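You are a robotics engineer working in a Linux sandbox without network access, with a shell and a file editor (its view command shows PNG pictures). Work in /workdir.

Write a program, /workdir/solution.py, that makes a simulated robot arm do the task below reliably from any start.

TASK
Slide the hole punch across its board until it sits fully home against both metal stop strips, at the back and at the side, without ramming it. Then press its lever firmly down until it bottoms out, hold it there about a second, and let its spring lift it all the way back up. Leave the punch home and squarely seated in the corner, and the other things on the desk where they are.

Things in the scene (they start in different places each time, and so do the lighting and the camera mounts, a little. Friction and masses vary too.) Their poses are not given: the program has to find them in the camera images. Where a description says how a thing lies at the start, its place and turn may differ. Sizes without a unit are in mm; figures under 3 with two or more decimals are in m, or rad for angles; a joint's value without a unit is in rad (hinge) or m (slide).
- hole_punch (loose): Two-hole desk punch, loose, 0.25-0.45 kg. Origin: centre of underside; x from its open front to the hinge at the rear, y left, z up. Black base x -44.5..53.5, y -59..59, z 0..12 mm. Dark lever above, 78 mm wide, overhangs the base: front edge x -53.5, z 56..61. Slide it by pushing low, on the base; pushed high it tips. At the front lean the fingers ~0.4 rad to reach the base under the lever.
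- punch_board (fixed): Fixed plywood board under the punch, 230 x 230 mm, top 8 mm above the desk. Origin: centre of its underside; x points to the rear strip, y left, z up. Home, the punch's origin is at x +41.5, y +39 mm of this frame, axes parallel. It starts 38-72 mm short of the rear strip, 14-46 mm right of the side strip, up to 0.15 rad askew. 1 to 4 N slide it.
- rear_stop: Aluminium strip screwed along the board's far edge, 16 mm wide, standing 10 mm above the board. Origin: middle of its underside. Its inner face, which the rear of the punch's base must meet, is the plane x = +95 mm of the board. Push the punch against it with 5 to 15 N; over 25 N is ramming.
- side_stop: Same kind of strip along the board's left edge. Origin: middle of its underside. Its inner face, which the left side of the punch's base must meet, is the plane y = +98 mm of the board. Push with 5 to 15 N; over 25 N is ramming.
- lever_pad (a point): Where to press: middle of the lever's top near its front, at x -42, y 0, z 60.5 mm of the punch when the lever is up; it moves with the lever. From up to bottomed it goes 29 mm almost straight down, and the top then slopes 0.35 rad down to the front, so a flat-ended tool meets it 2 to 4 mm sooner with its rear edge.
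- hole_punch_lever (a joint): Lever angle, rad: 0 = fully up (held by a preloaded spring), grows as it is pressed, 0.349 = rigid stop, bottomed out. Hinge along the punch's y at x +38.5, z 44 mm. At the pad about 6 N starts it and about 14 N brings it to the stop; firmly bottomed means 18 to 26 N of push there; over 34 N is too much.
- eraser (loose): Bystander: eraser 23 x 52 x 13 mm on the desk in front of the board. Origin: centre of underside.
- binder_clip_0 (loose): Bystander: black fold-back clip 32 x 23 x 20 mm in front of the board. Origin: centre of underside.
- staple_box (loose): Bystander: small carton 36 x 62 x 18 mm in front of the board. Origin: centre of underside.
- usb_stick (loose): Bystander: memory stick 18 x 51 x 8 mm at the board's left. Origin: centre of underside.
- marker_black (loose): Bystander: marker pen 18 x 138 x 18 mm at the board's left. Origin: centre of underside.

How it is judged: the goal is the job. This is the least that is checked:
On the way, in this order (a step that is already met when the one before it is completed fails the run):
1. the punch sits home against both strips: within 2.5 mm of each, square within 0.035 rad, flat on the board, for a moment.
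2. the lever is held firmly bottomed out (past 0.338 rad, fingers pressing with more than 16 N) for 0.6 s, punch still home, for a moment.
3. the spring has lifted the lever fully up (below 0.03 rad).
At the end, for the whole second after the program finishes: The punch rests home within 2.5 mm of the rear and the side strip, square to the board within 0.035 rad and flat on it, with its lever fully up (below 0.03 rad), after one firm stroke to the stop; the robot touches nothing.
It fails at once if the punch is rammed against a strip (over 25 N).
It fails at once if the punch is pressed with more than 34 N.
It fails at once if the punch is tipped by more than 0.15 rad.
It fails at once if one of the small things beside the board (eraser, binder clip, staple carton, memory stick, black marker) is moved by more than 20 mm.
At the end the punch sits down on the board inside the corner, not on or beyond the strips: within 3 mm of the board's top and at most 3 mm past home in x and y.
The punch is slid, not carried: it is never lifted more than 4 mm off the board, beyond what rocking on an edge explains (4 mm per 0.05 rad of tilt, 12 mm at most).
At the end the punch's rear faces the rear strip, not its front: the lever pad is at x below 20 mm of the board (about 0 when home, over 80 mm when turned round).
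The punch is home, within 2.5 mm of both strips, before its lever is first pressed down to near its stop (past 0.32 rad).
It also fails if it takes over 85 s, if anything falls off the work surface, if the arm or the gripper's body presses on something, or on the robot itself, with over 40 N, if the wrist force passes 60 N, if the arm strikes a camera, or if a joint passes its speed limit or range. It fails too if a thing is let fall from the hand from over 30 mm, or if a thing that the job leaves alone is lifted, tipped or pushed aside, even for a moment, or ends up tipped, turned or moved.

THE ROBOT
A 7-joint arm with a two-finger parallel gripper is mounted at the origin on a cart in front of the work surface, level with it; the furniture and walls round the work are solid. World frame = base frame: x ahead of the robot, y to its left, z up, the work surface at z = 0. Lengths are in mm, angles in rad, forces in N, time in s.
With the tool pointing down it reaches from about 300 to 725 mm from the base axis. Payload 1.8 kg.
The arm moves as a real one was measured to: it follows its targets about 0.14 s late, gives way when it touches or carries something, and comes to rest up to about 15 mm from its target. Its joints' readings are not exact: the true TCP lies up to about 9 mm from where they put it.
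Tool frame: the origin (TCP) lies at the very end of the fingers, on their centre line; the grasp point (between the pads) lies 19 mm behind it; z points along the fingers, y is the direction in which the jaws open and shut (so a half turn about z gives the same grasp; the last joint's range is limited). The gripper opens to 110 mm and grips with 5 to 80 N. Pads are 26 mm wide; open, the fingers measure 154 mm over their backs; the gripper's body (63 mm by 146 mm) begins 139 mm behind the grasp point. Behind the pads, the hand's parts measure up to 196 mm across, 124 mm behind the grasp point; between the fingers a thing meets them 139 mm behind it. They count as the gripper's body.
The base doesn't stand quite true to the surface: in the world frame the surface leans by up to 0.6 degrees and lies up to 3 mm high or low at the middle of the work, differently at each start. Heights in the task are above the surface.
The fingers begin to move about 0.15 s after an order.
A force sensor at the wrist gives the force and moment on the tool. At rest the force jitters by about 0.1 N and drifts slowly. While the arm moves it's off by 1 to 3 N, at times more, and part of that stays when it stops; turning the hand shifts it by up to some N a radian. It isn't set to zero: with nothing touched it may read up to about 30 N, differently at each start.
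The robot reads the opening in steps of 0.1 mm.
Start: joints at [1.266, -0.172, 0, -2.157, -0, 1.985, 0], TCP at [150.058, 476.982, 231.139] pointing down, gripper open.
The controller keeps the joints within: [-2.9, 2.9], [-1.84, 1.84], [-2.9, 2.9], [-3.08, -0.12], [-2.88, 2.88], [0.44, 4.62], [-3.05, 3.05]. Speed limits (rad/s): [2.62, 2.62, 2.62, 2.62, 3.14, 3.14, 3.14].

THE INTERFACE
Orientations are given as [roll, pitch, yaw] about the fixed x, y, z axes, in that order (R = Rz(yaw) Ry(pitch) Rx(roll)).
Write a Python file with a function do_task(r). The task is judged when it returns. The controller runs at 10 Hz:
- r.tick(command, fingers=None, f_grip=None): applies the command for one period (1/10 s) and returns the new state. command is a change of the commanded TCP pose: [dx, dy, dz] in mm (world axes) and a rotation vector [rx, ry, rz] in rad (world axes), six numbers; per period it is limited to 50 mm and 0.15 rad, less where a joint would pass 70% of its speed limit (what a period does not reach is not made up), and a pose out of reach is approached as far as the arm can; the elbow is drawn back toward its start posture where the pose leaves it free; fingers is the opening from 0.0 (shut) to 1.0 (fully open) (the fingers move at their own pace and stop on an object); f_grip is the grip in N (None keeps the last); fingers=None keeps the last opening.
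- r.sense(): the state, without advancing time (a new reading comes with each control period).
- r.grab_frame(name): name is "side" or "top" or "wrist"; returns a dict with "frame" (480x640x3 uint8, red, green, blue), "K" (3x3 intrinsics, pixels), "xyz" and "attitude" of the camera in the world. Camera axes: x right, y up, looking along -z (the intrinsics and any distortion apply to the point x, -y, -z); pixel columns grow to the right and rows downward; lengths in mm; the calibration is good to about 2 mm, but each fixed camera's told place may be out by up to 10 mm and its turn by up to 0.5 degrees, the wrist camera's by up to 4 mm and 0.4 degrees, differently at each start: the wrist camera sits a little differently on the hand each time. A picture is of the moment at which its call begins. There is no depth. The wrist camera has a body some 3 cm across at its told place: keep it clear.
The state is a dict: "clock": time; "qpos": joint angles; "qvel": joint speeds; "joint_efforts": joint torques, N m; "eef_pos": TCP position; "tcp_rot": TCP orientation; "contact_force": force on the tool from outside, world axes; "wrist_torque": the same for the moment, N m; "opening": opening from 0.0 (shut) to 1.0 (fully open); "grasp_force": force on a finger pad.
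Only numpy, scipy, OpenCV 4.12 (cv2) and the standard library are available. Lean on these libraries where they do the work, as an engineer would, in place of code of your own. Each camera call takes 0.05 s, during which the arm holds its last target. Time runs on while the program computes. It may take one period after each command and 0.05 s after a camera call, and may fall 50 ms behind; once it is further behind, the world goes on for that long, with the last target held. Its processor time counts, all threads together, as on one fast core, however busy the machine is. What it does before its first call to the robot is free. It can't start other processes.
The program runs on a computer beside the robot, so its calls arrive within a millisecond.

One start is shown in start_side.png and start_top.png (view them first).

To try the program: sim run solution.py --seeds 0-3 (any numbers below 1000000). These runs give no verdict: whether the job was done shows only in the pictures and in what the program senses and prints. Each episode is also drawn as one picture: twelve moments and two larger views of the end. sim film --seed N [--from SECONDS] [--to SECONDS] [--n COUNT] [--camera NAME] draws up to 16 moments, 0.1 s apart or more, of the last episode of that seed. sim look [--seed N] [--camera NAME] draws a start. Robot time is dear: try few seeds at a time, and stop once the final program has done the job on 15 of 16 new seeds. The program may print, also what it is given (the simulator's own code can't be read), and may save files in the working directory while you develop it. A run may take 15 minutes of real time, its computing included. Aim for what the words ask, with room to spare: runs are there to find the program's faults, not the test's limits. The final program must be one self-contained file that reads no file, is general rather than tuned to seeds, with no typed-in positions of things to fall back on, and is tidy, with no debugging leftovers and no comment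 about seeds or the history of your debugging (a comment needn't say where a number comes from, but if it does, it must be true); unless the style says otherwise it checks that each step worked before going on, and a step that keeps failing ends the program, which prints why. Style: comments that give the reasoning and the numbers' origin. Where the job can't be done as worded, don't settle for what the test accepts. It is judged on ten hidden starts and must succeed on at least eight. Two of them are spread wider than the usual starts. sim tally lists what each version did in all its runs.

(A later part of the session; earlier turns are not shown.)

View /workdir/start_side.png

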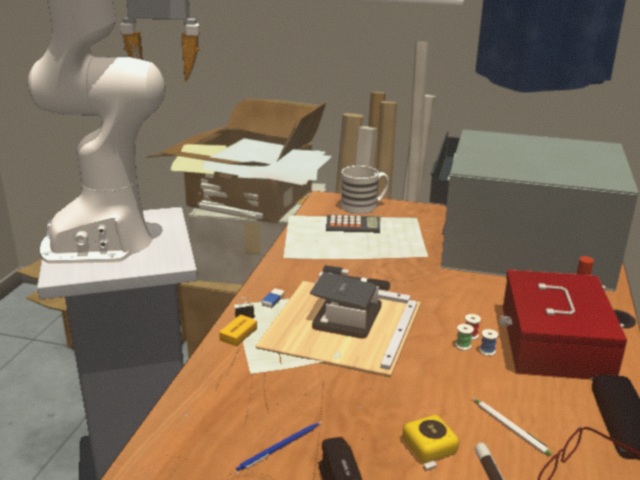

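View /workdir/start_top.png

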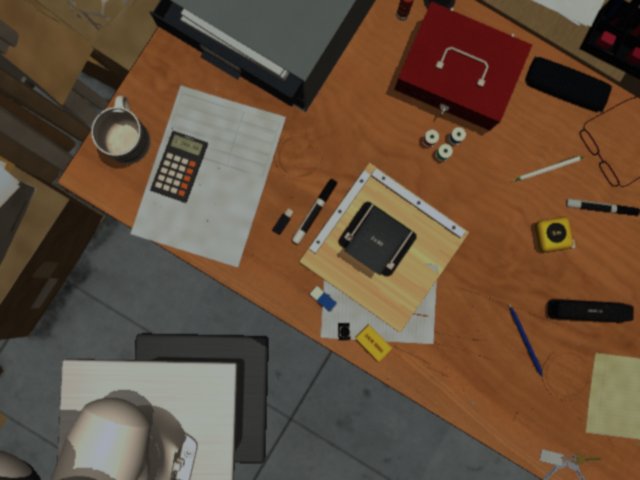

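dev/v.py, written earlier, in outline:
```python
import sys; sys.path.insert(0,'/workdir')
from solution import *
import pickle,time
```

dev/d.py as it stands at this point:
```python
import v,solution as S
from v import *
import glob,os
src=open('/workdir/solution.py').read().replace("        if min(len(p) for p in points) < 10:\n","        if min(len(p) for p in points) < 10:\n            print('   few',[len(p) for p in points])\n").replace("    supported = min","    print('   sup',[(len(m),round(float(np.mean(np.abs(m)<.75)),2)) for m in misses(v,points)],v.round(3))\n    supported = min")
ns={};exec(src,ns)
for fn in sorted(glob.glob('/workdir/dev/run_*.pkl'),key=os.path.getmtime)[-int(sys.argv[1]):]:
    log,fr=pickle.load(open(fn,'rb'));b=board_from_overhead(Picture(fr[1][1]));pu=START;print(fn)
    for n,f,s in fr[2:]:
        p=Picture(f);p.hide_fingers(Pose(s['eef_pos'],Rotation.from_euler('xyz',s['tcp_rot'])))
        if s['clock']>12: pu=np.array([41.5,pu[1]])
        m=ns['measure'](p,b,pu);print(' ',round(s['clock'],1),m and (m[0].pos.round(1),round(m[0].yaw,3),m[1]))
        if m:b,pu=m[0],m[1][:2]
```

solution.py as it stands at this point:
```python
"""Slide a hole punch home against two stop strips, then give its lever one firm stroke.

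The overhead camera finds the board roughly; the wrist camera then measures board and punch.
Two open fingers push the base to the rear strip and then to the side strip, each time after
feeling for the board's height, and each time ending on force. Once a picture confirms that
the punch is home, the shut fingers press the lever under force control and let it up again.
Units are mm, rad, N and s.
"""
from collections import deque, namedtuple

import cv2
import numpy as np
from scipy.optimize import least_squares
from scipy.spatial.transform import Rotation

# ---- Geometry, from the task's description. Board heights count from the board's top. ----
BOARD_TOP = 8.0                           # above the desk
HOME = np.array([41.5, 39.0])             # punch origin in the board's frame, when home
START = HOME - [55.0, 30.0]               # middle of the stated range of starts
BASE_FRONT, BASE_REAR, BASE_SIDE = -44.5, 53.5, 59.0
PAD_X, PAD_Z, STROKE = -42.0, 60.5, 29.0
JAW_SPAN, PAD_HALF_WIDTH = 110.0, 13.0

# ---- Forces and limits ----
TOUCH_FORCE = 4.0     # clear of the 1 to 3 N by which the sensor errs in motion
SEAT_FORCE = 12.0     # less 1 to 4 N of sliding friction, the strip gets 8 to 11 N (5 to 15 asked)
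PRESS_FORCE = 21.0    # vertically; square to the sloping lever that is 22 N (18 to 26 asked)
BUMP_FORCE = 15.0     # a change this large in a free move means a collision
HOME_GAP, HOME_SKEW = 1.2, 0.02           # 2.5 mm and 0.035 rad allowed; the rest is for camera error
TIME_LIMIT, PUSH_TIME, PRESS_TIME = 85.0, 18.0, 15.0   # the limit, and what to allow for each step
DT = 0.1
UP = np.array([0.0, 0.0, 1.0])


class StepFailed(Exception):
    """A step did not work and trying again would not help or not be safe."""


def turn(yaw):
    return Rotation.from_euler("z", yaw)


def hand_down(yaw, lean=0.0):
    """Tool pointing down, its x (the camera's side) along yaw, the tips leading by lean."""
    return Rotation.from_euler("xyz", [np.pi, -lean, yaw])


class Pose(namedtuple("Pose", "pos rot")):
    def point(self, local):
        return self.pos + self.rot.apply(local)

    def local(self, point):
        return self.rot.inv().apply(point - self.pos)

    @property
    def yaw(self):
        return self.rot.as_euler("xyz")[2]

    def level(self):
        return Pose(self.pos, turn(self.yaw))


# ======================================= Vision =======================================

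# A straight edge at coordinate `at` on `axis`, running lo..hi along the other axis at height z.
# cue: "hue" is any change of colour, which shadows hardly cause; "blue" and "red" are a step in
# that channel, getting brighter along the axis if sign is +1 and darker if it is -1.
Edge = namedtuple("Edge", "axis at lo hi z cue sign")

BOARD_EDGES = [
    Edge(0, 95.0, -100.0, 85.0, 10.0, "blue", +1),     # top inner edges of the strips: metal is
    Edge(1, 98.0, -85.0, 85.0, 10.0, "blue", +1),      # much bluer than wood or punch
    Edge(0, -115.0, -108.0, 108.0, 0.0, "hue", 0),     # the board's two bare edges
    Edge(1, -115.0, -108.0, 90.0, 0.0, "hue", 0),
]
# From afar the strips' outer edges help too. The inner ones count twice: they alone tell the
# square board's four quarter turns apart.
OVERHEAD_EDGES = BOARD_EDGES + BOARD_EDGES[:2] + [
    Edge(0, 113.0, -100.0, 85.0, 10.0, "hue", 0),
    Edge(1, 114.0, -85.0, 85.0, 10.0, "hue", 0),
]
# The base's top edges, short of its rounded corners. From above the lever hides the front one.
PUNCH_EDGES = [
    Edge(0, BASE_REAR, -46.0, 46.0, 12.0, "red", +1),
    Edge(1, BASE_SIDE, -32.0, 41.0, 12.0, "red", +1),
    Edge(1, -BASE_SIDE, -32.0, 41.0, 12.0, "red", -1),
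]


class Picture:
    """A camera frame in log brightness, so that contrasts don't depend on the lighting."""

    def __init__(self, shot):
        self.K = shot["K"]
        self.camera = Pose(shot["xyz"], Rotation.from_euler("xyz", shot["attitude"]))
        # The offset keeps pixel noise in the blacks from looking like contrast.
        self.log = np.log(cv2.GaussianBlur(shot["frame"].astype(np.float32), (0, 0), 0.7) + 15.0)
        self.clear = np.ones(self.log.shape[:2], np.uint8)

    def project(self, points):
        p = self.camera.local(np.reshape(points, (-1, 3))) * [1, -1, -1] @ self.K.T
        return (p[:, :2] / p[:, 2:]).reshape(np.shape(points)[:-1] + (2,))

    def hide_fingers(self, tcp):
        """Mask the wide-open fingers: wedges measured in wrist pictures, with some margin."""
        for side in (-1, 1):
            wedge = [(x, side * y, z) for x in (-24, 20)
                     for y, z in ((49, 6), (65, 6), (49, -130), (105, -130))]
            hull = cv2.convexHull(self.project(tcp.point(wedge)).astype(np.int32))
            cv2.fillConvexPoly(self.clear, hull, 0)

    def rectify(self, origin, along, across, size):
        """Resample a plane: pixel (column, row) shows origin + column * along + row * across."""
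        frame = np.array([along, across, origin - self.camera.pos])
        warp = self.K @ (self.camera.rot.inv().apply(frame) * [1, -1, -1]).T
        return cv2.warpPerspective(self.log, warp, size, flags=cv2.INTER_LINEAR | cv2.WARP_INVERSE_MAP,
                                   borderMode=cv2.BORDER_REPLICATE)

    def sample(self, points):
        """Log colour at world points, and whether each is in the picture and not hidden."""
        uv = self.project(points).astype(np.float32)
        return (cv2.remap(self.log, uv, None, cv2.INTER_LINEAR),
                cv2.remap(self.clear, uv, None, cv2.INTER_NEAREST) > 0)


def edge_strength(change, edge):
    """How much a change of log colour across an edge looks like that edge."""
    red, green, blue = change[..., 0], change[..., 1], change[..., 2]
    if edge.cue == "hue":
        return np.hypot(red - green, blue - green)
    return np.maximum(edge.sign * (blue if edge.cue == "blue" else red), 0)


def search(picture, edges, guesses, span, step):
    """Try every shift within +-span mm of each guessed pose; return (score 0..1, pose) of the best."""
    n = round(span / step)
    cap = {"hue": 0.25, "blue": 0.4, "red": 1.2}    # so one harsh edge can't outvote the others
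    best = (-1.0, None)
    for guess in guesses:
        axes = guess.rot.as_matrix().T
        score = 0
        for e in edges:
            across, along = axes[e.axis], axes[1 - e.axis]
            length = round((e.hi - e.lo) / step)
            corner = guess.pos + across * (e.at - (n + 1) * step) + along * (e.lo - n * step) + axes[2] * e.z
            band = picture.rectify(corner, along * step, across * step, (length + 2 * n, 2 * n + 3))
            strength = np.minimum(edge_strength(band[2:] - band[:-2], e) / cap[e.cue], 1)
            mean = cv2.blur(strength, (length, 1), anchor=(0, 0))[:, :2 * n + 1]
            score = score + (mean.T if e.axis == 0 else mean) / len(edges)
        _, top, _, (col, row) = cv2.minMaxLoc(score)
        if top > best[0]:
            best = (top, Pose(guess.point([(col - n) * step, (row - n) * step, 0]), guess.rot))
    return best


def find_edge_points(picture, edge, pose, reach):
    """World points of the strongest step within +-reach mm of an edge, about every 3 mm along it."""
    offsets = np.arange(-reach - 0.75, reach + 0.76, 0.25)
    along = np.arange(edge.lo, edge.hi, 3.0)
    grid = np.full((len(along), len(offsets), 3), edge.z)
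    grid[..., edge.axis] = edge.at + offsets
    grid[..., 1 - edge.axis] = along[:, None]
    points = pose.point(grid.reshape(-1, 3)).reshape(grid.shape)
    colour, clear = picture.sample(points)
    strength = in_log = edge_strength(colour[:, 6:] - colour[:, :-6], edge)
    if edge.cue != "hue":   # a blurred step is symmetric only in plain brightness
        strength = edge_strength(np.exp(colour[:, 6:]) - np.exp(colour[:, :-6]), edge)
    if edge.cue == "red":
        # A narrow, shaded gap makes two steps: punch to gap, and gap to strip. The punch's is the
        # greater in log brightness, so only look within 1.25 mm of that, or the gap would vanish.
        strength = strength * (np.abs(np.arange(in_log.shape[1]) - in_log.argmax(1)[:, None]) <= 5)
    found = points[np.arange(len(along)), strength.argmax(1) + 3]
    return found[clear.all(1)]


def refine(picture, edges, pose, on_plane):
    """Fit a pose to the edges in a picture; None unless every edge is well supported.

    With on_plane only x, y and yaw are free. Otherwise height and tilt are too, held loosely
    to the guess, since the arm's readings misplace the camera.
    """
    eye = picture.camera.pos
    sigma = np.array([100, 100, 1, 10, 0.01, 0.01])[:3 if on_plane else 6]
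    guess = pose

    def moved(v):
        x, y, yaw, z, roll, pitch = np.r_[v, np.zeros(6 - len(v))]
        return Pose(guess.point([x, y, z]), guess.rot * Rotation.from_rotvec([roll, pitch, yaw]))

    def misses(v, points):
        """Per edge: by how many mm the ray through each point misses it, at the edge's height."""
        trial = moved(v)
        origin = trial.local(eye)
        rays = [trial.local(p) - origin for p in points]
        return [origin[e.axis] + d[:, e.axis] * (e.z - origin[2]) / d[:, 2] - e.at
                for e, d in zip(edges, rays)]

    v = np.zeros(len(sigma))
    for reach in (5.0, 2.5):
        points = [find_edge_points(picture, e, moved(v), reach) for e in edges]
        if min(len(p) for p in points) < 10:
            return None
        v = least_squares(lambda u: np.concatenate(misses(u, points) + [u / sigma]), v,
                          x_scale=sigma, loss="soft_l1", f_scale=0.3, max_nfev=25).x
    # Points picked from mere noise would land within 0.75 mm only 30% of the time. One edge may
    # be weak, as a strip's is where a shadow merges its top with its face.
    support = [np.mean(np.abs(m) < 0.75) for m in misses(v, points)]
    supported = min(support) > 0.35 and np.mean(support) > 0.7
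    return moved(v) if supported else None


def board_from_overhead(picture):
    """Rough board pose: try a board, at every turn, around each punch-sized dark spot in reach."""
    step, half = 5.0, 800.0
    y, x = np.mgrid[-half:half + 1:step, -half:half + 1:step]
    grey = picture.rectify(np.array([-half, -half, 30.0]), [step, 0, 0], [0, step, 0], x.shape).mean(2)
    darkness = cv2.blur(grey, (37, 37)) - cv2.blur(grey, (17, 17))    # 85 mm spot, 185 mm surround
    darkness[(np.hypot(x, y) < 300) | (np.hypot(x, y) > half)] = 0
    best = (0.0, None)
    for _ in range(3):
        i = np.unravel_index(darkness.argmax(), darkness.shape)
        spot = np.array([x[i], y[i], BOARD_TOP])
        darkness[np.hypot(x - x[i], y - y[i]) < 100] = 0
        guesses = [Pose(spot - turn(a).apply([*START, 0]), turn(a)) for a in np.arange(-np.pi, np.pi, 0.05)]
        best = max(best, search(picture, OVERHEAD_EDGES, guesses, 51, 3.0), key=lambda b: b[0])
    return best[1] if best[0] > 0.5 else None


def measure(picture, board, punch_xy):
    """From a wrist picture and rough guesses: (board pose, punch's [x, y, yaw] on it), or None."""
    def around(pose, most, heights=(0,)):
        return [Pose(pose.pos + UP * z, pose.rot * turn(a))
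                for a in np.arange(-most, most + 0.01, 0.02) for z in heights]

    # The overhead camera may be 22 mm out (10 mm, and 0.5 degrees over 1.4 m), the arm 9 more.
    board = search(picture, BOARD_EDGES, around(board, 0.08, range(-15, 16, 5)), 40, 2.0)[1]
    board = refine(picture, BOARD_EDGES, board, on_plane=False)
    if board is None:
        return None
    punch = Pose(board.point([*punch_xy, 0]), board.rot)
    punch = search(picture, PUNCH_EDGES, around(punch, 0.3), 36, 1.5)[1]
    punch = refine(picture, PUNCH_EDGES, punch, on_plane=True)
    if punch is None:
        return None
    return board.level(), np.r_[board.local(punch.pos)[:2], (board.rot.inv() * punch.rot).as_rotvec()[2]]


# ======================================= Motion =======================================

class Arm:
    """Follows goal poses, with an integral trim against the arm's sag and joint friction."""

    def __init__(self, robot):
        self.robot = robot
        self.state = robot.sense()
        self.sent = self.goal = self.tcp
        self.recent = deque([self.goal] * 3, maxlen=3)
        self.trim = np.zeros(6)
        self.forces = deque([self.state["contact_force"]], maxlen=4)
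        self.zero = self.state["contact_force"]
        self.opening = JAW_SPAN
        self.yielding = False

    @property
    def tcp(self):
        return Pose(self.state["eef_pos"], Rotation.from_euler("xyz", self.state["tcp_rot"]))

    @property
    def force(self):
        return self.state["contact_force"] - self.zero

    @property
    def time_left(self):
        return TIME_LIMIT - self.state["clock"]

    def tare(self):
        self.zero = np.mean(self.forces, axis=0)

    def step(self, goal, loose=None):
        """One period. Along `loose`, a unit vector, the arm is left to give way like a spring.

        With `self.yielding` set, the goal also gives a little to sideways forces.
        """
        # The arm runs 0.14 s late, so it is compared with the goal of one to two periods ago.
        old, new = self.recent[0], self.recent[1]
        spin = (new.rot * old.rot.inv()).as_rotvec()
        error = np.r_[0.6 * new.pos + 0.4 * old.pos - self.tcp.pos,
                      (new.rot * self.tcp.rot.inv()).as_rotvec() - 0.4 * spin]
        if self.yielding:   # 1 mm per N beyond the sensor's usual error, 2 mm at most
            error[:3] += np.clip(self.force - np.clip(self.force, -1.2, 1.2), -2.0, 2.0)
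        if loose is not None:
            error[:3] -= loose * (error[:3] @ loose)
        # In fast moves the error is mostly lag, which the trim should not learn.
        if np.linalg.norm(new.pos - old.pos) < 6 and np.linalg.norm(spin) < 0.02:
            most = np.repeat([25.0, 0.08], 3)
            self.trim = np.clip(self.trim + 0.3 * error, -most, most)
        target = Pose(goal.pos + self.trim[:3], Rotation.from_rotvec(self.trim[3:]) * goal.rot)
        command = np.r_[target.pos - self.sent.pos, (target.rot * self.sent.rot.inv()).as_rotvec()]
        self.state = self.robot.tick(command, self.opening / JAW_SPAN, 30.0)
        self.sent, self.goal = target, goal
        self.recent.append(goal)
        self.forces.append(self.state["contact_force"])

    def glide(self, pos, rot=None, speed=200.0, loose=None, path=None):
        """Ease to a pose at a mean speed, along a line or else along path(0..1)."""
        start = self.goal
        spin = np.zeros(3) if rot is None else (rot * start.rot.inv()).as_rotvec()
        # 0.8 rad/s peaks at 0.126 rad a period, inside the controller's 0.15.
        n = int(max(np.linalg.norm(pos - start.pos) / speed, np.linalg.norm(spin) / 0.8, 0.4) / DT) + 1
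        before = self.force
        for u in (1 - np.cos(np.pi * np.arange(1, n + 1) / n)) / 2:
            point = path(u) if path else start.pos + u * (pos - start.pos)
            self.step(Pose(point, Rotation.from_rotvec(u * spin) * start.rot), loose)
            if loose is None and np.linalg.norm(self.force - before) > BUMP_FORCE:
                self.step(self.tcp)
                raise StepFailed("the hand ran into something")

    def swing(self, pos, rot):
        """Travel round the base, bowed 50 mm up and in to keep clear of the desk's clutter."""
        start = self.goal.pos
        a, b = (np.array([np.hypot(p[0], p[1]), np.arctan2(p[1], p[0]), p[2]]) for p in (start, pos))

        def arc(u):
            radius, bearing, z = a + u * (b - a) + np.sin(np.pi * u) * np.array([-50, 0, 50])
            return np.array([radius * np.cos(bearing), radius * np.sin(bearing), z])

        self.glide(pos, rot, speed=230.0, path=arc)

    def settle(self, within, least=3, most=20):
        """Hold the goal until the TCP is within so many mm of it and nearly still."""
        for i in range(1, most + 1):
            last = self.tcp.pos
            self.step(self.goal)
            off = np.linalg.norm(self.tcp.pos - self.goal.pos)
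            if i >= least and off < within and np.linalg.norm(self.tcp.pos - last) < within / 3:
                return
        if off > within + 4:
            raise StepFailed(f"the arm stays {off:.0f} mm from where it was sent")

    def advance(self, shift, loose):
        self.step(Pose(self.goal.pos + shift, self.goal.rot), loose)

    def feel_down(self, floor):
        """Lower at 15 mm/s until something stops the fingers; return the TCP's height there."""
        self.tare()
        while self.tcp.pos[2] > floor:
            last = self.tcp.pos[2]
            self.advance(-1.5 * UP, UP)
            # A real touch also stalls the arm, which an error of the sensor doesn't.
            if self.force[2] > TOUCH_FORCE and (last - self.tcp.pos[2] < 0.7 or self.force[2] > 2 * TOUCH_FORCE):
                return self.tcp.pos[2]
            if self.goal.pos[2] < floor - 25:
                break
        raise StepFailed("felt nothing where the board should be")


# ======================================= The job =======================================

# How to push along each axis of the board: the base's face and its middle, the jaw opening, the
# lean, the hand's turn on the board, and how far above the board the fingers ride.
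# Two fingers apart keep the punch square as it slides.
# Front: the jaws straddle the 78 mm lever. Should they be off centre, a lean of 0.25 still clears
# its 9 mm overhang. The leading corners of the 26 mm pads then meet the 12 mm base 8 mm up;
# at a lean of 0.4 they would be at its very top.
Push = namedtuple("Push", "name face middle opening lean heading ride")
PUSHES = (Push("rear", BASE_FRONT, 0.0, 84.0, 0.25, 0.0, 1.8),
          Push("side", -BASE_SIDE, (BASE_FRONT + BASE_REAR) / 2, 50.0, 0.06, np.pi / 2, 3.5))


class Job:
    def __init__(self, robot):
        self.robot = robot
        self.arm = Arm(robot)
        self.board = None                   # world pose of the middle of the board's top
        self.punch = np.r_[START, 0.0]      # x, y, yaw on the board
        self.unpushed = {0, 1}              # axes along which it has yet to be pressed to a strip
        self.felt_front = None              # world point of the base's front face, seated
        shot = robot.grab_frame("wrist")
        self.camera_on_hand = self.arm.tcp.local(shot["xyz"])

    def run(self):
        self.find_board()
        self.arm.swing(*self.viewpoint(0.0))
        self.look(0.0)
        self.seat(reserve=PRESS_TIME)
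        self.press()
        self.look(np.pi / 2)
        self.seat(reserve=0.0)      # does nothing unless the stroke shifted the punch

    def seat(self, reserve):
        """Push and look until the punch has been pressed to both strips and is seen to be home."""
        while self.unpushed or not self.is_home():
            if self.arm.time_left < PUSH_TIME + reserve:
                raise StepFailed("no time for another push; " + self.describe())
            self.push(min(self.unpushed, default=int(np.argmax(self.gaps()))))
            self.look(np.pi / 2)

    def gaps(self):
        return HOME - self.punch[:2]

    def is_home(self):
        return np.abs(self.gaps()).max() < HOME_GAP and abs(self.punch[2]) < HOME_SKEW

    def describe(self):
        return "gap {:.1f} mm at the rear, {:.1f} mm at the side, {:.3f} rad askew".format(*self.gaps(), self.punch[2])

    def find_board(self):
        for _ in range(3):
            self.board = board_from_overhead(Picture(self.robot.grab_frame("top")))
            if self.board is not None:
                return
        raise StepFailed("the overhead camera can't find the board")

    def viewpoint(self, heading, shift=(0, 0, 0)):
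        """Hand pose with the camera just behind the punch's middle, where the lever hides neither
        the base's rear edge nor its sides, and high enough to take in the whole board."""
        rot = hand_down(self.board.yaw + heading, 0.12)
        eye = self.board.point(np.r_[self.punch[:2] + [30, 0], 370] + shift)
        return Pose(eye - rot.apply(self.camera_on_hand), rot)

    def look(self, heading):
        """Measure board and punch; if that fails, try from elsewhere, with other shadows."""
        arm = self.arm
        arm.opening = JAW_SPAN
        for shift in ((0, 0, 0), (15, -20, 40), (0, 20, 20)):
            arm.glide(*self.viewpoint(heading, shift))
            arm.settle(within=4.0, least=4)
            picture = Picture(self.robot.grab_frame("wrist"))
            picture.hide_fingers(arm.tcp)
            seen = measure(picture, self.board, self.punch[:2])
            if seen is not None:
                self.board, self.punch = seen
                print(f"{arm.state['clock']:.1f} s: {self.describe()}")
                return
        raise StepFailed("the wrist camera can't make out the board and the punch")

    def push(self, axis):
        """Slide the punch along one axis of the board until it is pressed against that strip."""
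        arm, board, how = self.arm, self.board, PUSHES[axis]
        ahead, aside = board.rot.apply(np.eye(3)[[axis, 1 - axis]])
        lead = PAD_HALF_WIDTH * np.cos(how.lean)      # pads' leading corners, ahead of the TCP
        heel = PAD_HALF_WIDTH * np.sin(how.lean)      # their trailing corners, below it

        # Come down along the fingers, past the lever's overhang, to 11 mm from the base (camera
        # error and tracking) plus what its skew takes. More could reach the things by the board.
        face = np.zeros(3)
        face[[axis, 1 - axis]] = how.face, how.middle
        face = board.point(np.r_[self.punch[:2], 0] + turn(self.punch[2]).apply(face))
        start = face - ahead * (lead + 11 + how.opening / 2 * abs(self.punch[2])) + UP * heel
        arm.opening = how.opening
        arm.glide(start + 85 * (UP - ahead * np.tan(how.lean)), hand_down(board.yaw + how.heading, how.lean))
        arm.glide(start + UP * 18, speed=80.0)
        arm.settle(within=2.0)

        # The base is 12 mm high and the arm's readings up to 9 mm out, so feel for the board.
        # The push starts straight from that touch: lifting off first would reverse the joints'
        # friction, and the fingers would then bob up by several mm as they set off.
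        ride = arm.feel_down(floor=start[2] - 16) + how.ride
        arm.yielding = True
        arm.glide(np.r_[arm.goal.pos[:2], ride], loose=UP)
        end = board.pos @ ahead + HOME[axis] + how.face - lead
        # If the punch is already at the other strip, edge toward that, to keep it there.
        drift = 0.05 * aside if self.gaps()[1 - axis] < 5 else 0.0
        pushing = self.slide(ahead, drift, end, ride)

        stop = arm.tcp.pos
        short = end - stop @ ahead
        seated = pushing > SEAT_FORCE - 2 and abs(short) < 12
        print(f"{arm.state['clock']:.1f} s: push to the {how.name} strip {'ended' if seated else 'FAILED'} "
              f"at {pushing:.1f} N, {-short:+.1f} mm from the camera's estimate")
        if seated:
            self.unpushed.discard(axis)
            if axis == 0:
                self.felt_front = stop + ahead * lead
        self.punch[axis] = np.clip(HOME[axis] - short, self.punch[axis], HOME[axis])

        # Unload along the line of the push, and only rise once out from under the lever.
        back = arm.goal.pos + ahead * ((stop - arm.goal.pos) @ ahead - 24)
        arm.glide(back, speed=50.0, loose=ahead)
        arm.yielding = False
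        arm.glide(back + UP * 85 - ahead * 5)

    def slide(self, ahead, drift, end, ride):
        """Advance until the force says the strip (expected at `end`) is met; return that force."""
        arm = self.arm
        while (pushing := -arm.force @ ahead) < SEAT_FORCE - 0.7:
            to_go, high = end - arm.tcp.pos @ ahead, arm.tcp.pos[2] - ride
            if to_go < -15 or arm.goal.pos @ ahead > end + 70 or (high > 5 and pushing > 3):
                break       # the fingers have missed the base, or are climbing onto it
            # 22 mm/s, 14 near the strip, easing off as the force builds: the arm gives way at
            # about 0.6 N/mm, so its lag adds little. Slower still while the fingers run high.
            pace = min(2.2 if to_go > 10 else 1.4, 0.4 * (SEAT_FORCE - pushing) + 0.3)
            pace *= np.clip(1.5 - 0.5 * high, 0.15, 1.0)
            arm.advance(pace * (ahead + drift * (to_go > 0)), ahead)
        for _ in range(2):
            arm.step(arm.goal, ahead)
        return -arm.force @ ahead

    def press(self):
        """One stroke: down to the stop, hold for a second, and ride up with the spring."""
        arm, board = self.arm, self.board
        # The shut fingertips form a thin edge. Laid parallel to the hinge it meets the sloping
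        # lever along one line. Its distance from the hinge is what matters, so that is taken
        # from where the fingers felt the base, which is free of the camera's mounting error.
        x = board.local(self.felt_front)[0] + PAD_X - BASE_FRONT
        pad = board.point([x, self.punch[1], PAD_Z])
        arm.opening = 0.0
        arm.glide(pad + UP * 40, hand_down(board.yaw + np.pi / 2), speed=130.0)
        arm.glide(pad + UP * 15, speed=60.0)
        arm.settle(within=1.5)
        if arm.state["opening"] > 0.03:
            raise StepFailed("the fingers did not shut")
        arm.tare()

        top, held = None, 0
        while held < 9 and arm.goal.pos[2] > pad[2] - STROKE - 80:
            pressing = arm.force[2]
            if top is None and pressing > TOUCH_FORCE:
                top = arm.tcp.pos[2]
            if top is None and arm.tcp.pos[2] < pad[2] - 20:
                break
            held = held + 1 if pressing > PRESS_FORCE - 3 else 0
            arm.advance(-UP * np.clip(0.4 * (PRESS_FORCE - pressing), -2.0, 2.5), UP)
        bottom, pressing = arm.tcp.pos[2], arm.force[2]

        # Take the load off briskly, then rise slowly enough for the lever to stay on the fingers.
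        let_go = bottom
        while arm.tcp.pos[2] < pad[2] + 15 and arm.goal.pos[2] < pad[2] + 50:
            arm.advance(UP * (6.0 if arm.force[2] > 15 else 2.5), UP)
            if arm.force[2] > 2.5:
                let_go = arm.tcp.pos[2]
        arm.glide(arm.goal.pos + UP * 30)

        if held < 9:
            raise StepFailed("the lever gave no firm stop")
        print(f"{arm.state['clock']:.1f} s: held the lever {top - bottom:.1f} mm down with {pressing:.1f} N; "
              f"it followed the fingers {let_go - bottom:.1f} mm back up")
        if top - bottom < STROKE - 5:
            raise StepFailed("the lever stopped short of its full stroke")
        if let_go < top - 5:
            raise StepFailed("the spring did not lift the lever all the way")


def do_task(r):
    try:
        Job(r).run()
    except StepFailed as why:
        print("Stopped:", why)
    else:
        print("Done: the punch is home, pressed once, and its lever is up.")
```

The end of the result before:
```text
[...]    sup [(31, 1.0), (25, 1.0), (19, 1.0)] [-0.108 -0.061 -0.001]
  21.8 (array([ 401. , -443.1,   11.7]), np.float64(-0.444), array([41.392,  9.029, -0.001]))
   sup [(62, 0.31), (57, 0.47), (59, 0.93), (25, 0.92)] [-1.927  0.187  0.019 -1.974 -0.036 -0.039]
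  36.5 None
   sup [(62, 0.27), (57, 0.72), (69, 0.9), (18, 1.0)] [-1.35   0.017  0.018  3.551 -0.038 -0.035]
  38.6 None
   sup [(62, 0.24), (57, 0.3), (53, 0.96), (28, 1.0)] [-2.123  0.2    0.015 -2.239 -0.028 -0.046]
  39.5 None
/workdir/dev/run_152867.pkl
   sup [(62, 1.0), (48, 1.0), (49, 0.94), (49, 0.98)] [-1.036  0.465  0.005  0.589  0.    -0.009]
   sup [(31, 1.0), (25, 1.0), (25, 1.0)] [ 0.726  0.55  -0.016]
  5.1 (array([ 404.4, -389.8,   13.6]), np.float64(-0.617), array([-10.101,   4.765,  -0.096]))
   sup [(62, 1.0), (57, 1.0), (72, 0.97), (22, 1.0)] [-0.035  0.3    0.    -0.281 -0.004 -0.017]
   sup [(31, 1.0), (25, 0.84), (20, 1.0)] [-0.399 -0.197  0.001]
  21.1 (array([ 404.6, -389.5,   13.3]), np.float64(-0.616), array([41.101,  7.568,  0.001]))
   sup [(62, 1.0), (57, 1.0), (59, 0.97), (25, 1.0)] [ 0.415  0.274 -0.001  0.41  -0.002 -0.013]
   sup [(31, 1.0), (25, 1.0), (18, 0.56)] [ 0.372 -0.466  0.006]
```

```bash
cd /workdir; cat > dev/d2.py <<'E'
from v import *
log,fr=pickle.load(open('dev/run_152671.pkl','rb'))
b=Pose(np.array([401.,-443.1,11.7]),turn(-.444));out=[]
for n,f,s in fr[4:6]:
    p=Picture(f);p.hide_fingers(Pose(s['eef_pos'],Rotation.from_euler('xyz',s['tcp_rot'])))
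    sc,c=search(p,BOARD_EDGES,[Pose(b.pos+UP*z,b.rot*turn(a)) for a in np.arange(-.08,.09,.02) for z in range(-15,16,5)],40,2.);print(sc,b.local(c.pos),c.yaw)
    im=cv2.resize(f['frame'],None,fx=2.5,fy=2.5,interpolation=cv2.INTER_CUBIC)
    for e in BOARD_EDGES:
        for uv in p.project(find_edge_points(p,e,c,5.)): cv2.circle(im,tuple(((uv+.5)*2.5).astype(int)),1,(255,0,255),-1)
    out.append(im[150:1000,130:1030])
cv2.imwrite('dev/m.png',np.hstack(out)[...,::-1])
E
python3 dev/d2.py
```

View /workdir/dev/m.png

```text
0.7977921366691589 [0. 0. 0.] -0.444
0.7921859622001648 [ 0.  0. -5.] -0.444
```

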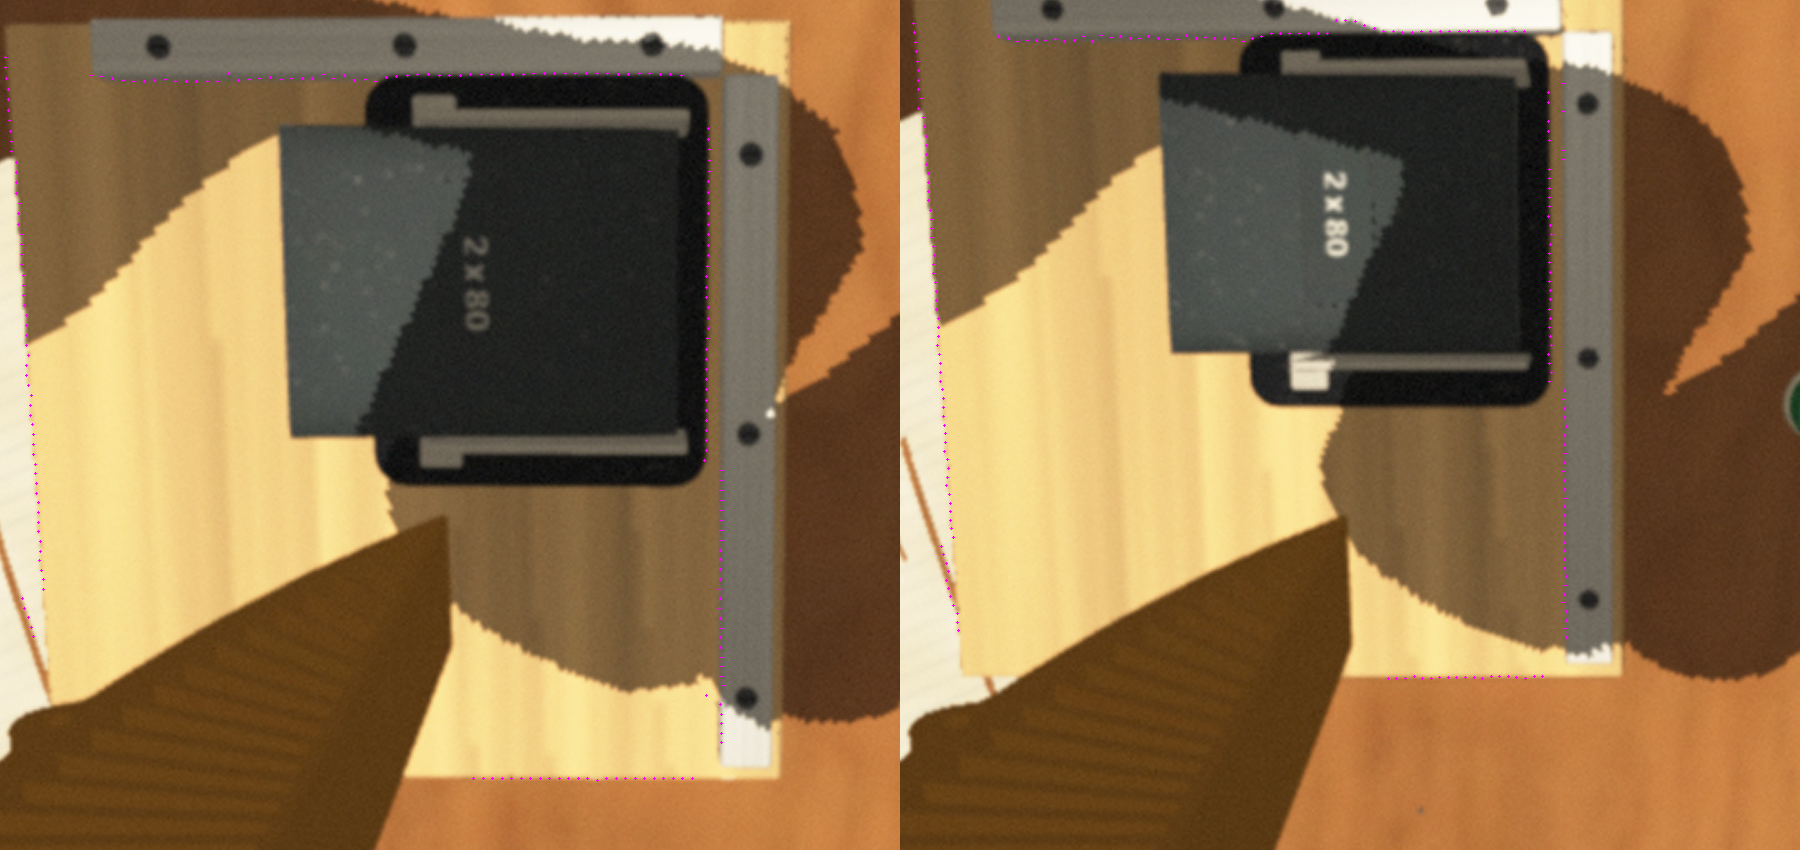

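```bash
cd /workdir; python3 - <<'E'
s=open('solution.py').read()
def rep(a,b):
    global s
    assert s.count(a)==1,a
    s=s.replace(a,b)
a=s.index('    strength = in_log =');b=s.index('    return found[clear')
s=s[:a]+'''    in_log = edge_strength(colour[:, 6:] - colour[:, :-6], edge)
    plain = edge_strength(np.exp(colour[:, 6:]) - np.exp(colour[:, :-6]), edge)
    # A narrow gap makes two steps, punch to wood and wood to strip, and mistaking one for the
    # other would hide it. The punch's is the greater in log brightness; the strip's is the
    # outermost clear one. Plain brightness, where blur is symmetric, then gives the exact place.
    index = np.arange(plain.shape[1])
    if edge.cue == "hue":
        strength = in_log
    elif edge.cue == "red":
        strength = plain * (np.abs(index - in_log.argmax(1)[:, None]) <= 5)
    else:
        peaks = (plain == maximum_filter1d(plain, 7)) & (plain > 0.4 * plain.max(1, keepdims=True))
        strength = peaks * index
    found = points[np.arange(len(along)), strength.argmax(1) + 3]
'''+s[b:]
rep("from scipy.optimize","from scipy.ndimage import maximum_filter1d\nfrom scipy.optimize")
rep("World points of the strongest step within +-reach mm of an edge, about every 3 mm along it.","World points where the picture shows an edge, within +-reach mm of it and every 3 mm along it.")
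rep("to the rear strip and then to the side strip","to the side strip and then to the rear strip")
a=s.index('    def run(self)');b=s.index('    def gaps')
s=s[:a]+'''    def run(self):
        self.find_board()
        self.arm.swing(*self.viewpoint(ACROSS))
        self.look(ACROSS)
        self.seat(reserve=PRESS_TIME)
        self.press()
        self.look(ACROSS)
        self.seat(reserve=0.0)      # does nothing unless the stroke shifted the punch

    def seat(self, reserve):
        """Push and look until the punch has been pressed to both strips and is seen to be home.

        The side comes first. In that push the arm moves sideways and its joints' friction makes
        it wander by several mm; the push to the rear runs nearly along the arm and holds its line.
        """
        while self.unpushed or not self.is_home():
            if self.arm.time_left < PUSH_TIME + reserve:
                raise StepFailed("no time for another push; " + self.describe())
            self.push(max(self.unpushed, default=int(np.argmax(self.gaps()))))
            # Look with the hand turned as for the next step, so the camera's error is the same.
            self.look(PUSHES[max(self.unpushed)].heading if self.unpushed else ACROSS)

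'''+s[b:]
rep('''PUSHES = (Push("rear", BASE_FRONT, 0.0, 84.0, 0.25, 0.0, 1.8),
          Push("side", -BASE_SIDE, (BASE_FRONT + BASE_REAR) / 2, 50.0, 0.06, np.pi / 2, 3.5))''','''ACROSS = np.pi / 2      # the hand's turn with its jaws opening along the board's x
PUSHES = (Push("rear", BASE_FRONT, -1.0, 82.0, 0.26, 0.0, 1.8),
          Push("side", -BASE_SIDE, (BASE_FRONT + BASE_REAR) / 2, 46.0, 0.06, ACROSS, 3.5))''')
rep("a lean of 0.25","a lean of 0.26")
rep("base 8 mm up","base 8.5 mm up")
rep("board.yaw + np.pi / 2","board.yaw + ACROSS")
rep('''        # If the punch is already at the other strip, edge toward that, to keep it there.
        drift = 0.05 * aside if self.gaps()[1 - axis] < 5 else 0.0
        pushing = self.slide(ahead, drift, end, ride)
''','''        # Edge toward the other strip, so that the fingers' friction never draws the punch off it.
        pushing = self.slide(ahead, 0.06 * aside, end, ride)
''')
rep('''        # Unload along the line of the push, and only rise once out from under the lever.
        back = arm.goal.pos + ahead * ((stop - arm.goal.pos) @ ahead - 24)
        arm.glide(back, speed=50.0, loose=ahead)
        arm.yielding = False
''','''        # Let go quickly: in a slow retreat the joints come unstuck one by one and drag the punch
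        # aside. Only rise once out from under the lever.
        arm.yielding = False
        back = arm.goal.pos + ahead * ((stop - arm.goal.pos) @ ahead - 26) + 3 * (aside + UP)
        arm.step(Pose(back, arm.goal.rot), ahead)
        for _ in range(3):
            arm.step(arm.goal, ahead)
''')
rep('''        arm.step(Pose(back, arm.goal.rot), ahead)
        for _ in range(3):
            arm.step(arm.goal, ahead)
''','''        for point in ((arm.goal.pos + back) / 2, back, back, back):
            arm.step(Pose(point, arm.goal.rot), ahead)
''')
rep("back + UP * 85 - ahead * 5","back + UP * 85")
open('solution.py','w').write(s)
E
python3 dev/d.py 10 | grep -v sup | cut -c1-120
```

```text
/workdir/dev/run_150238.pkl
  4.9 (array([ 428.5, -322.3,   17.1]), np.float64(-0.64), array([-2.985, 21.597,  0.067]))
  22.4 (array([ 429.6, -326.6,   17. ]), np.float64(-0.642), array([41.401, 19.947,  0.004]))
  36.9 (array([ 429.6, -326.6,   16.5]), np.float64(-0.641), array([41.304, 38.886,  0.   ]))
  48.3 (array([ 429.6, -326.6,   16.8]), np.float64(-0.642), array([41.335, 38.759,  0.003]))
/workdir/dev/run_151501.pkl
  5.1 (array([ 404.4, -389.8,   13.6]), np.float64(-0.617), array([-10.101,   4.765,  -0.096]))
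  6.3 (array([ 404.3, -390.1,   13.9]), np.float64(-0.616), array([-10.039,   4.794,  -0.097]))
  8.0 (array([ 404.6, -389.7,   14. ]), np.float64(-0.616), array([-9.987,  4.769, -0.098]))
/workdir/dev/run_151509.pkl
  5.2 (array([ 466.2, -389.8,   12.9]), np.float64(-0.619), array([-10.1  ,  15.939,  -0.137]))
  6.4 (array([ 466.2, -390.4,   13.4]), np.float64(-0.618), array([-10.11 ,  16.234,  -0.138]))
  7.9 (array([ 466.4, -389.7,   13.1]), np.float64(-0.62), array([-10.245,  15.784,  -0.136]))
/workdir/dev/run_151664.pkl
  5.1 (array([ 381.7, -384.8,   13.9]), np.float64(-0.314), array([-19.919,   6.392,  -0.027]))
  6.3 (array([ 381.8, -385.1,   13.9]), np.float64(-0.315), array([-20.11 ,   6.26 ,  -0.029]))
  7.8 (array([ 381.7, -384.9,   14.8]), np.float64(-0.313), array([-19.888,   6.637,  -0.026]))
  25.4 (array([ 380.3, -389.2,   13.2]), np.float64(-0.317), array([41.165,  7.462,  0.001]))
  26.9 (array([ 380.4, -389.5,   13.3]), np.float64(-0.316), array([41.206,  7.602, -0.004]))
  28.3 (array([ 380.6, -389.1,   14.1]), np.float64(-0.314), array([41.195,  7.777,  0.002]))
/workdir/dev/run_151698.pkl
  5.5 (array([ 401. , -442.4,   12.3]), np.float64(-0.447), array([-27.366,   5.95 ,  -0.1  ]))
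  6.9 (array([ 401.1, -442.7,   12.9]), np.float64(-0.446), array([-27.022,   6.   ,  -0.101]))
  8.3 (array([ 401.1, -442.6,   12.4]), np.float64(-0.446), array([-27.532,   5.986,  -0.099]))
  26.4 (array([ 401.1, -442.9,   11.7]), np.float64(-0.447), array([41.315,  9.025,  0.003]))
  28.9 (array([ 401.1, -443.4,   12.4]), np.float64(-0.447), array([41.335,  9.512,  0.003]))
  30.0 (array([ 401.1, -443.2,   11.9]), np.float64(-0.441), array([41.399,  9.336, -0.004]))
/workdir/dev/run_152671.pkl
  5.5 (array([ 401. , -442.4,   12.3]), np.float64(-0.447), array([-27.366,   5.95 ,  -0.1  ]))
  21.8 (array([ 401.1, -442.9,   11.8]), np.float64(-0.447), array([41.288,  8.958,  0.002]))
  36.5 (array([ 401. , -443.4,   11.5]), np.float64(-0.442), array([37.126, 38.974, -0.005]))
  38.6 (array([ 401.1, -443.3,   11.4]), np.float64(-0.443), array([37.085, 38.829, -0.002]))
  39.5 (array([ 401.4, -443.4,   11.6]), np.float64(-0.443), array([36.996, 38.794, -0.004]))
/workdir/dev/run_152867.pkl
  5.1 (array([ 404.4, -389.8,   13.6]), np.float64(-0.617), array([-10.101,   4.765,  -0.096]))
  21.1 (array([ 404.6, -389.5,   13.3]), np.float64(-0.616), array([41.101,  7.568,  0.001]))
  34.1 (array([ 405.1, -389.5,   13.7]), np.float64(-0.618), array([37.372, 38.602,  0.006]))
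  51.0 (array([ 405. , -389.2,   13.5]), np.float64(-0.616), array([41.067, 38.463,  0.   ]))
  61.6 (array([ 404.9, -389.3,   13.2]), np.float64(-0.617), array([40.991, 38.753,  0.002]))
/workdir/dev/run_152878.pkl
  5.2 (array([ 381.7, -384.9,   14. ]), np.float64(-0.314), array([-19.984,   6.465,  -0.027]))
  21.0 (array([ 380.3, -389.2,   13.2]), np.float64(-0.315), array([41.166,  7.477, -0.002]))
  34.5 (array([ 380.6, -389.2,   13.4]), np.float64(-0.316), array([33.452, 38.643, -0.003]))
  50.0 (array([ 380.6, -389.1,   13.1]), np.float64(-0.315), array([41.121, 38.196, -0.001]))
  61.4 (array([ 380.5, -389.1,   13.4]), np.float64(-0.315), array([41.147, 38.302, -0.003]))
/workdir/dev/run_152901.pkl
  5.2 (array([ 466.2, -389.8,   12.9]), np.float64(-0.619), array([-10.1  ,  15.939,  -0.137]))
  22.2 None
  23.7 None
  38.2 (array([ 470.1, -393.9,   11.8]), np.float64(-0.62), array([38.758, 38.746, -0.   ]))
  55.2 (array([ 470.4, -394.2,   12.3]), np.float64(-0.624), array([40.337, 39.065,  0.008]))
  66.5 (array([ 470.5, -394.1,   12.4]), np.float64(-0.623), array([40.366, 39.041,  0.005]))
/workdir/dev/run_153520.pkl
  4.9 (array([ 428.5, -322.3,   17.1]), np.float64(-0.64), array([-2.985, 21.597,  0.067]))
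  18.5 (array([ 429.6, -326.7,   17. ]), np.float64(-0.643), array([39.078, 19.28 ,  0.008]))
  35.5 (array([ 429.5, -326.8,   16.8]), np.float64(-0.642), array([41.381, 19.162,  0.002]))
  46.1 (array([ 429.7, -326.8,   16.8]), np.float64(-0.643), array([36.314, 35.768,  0.006]))
  58.6 (array([ 429.7, -326.8,   16.9]), np.float64(-0.644), array([35.418, 38.841,  0.006]))
```

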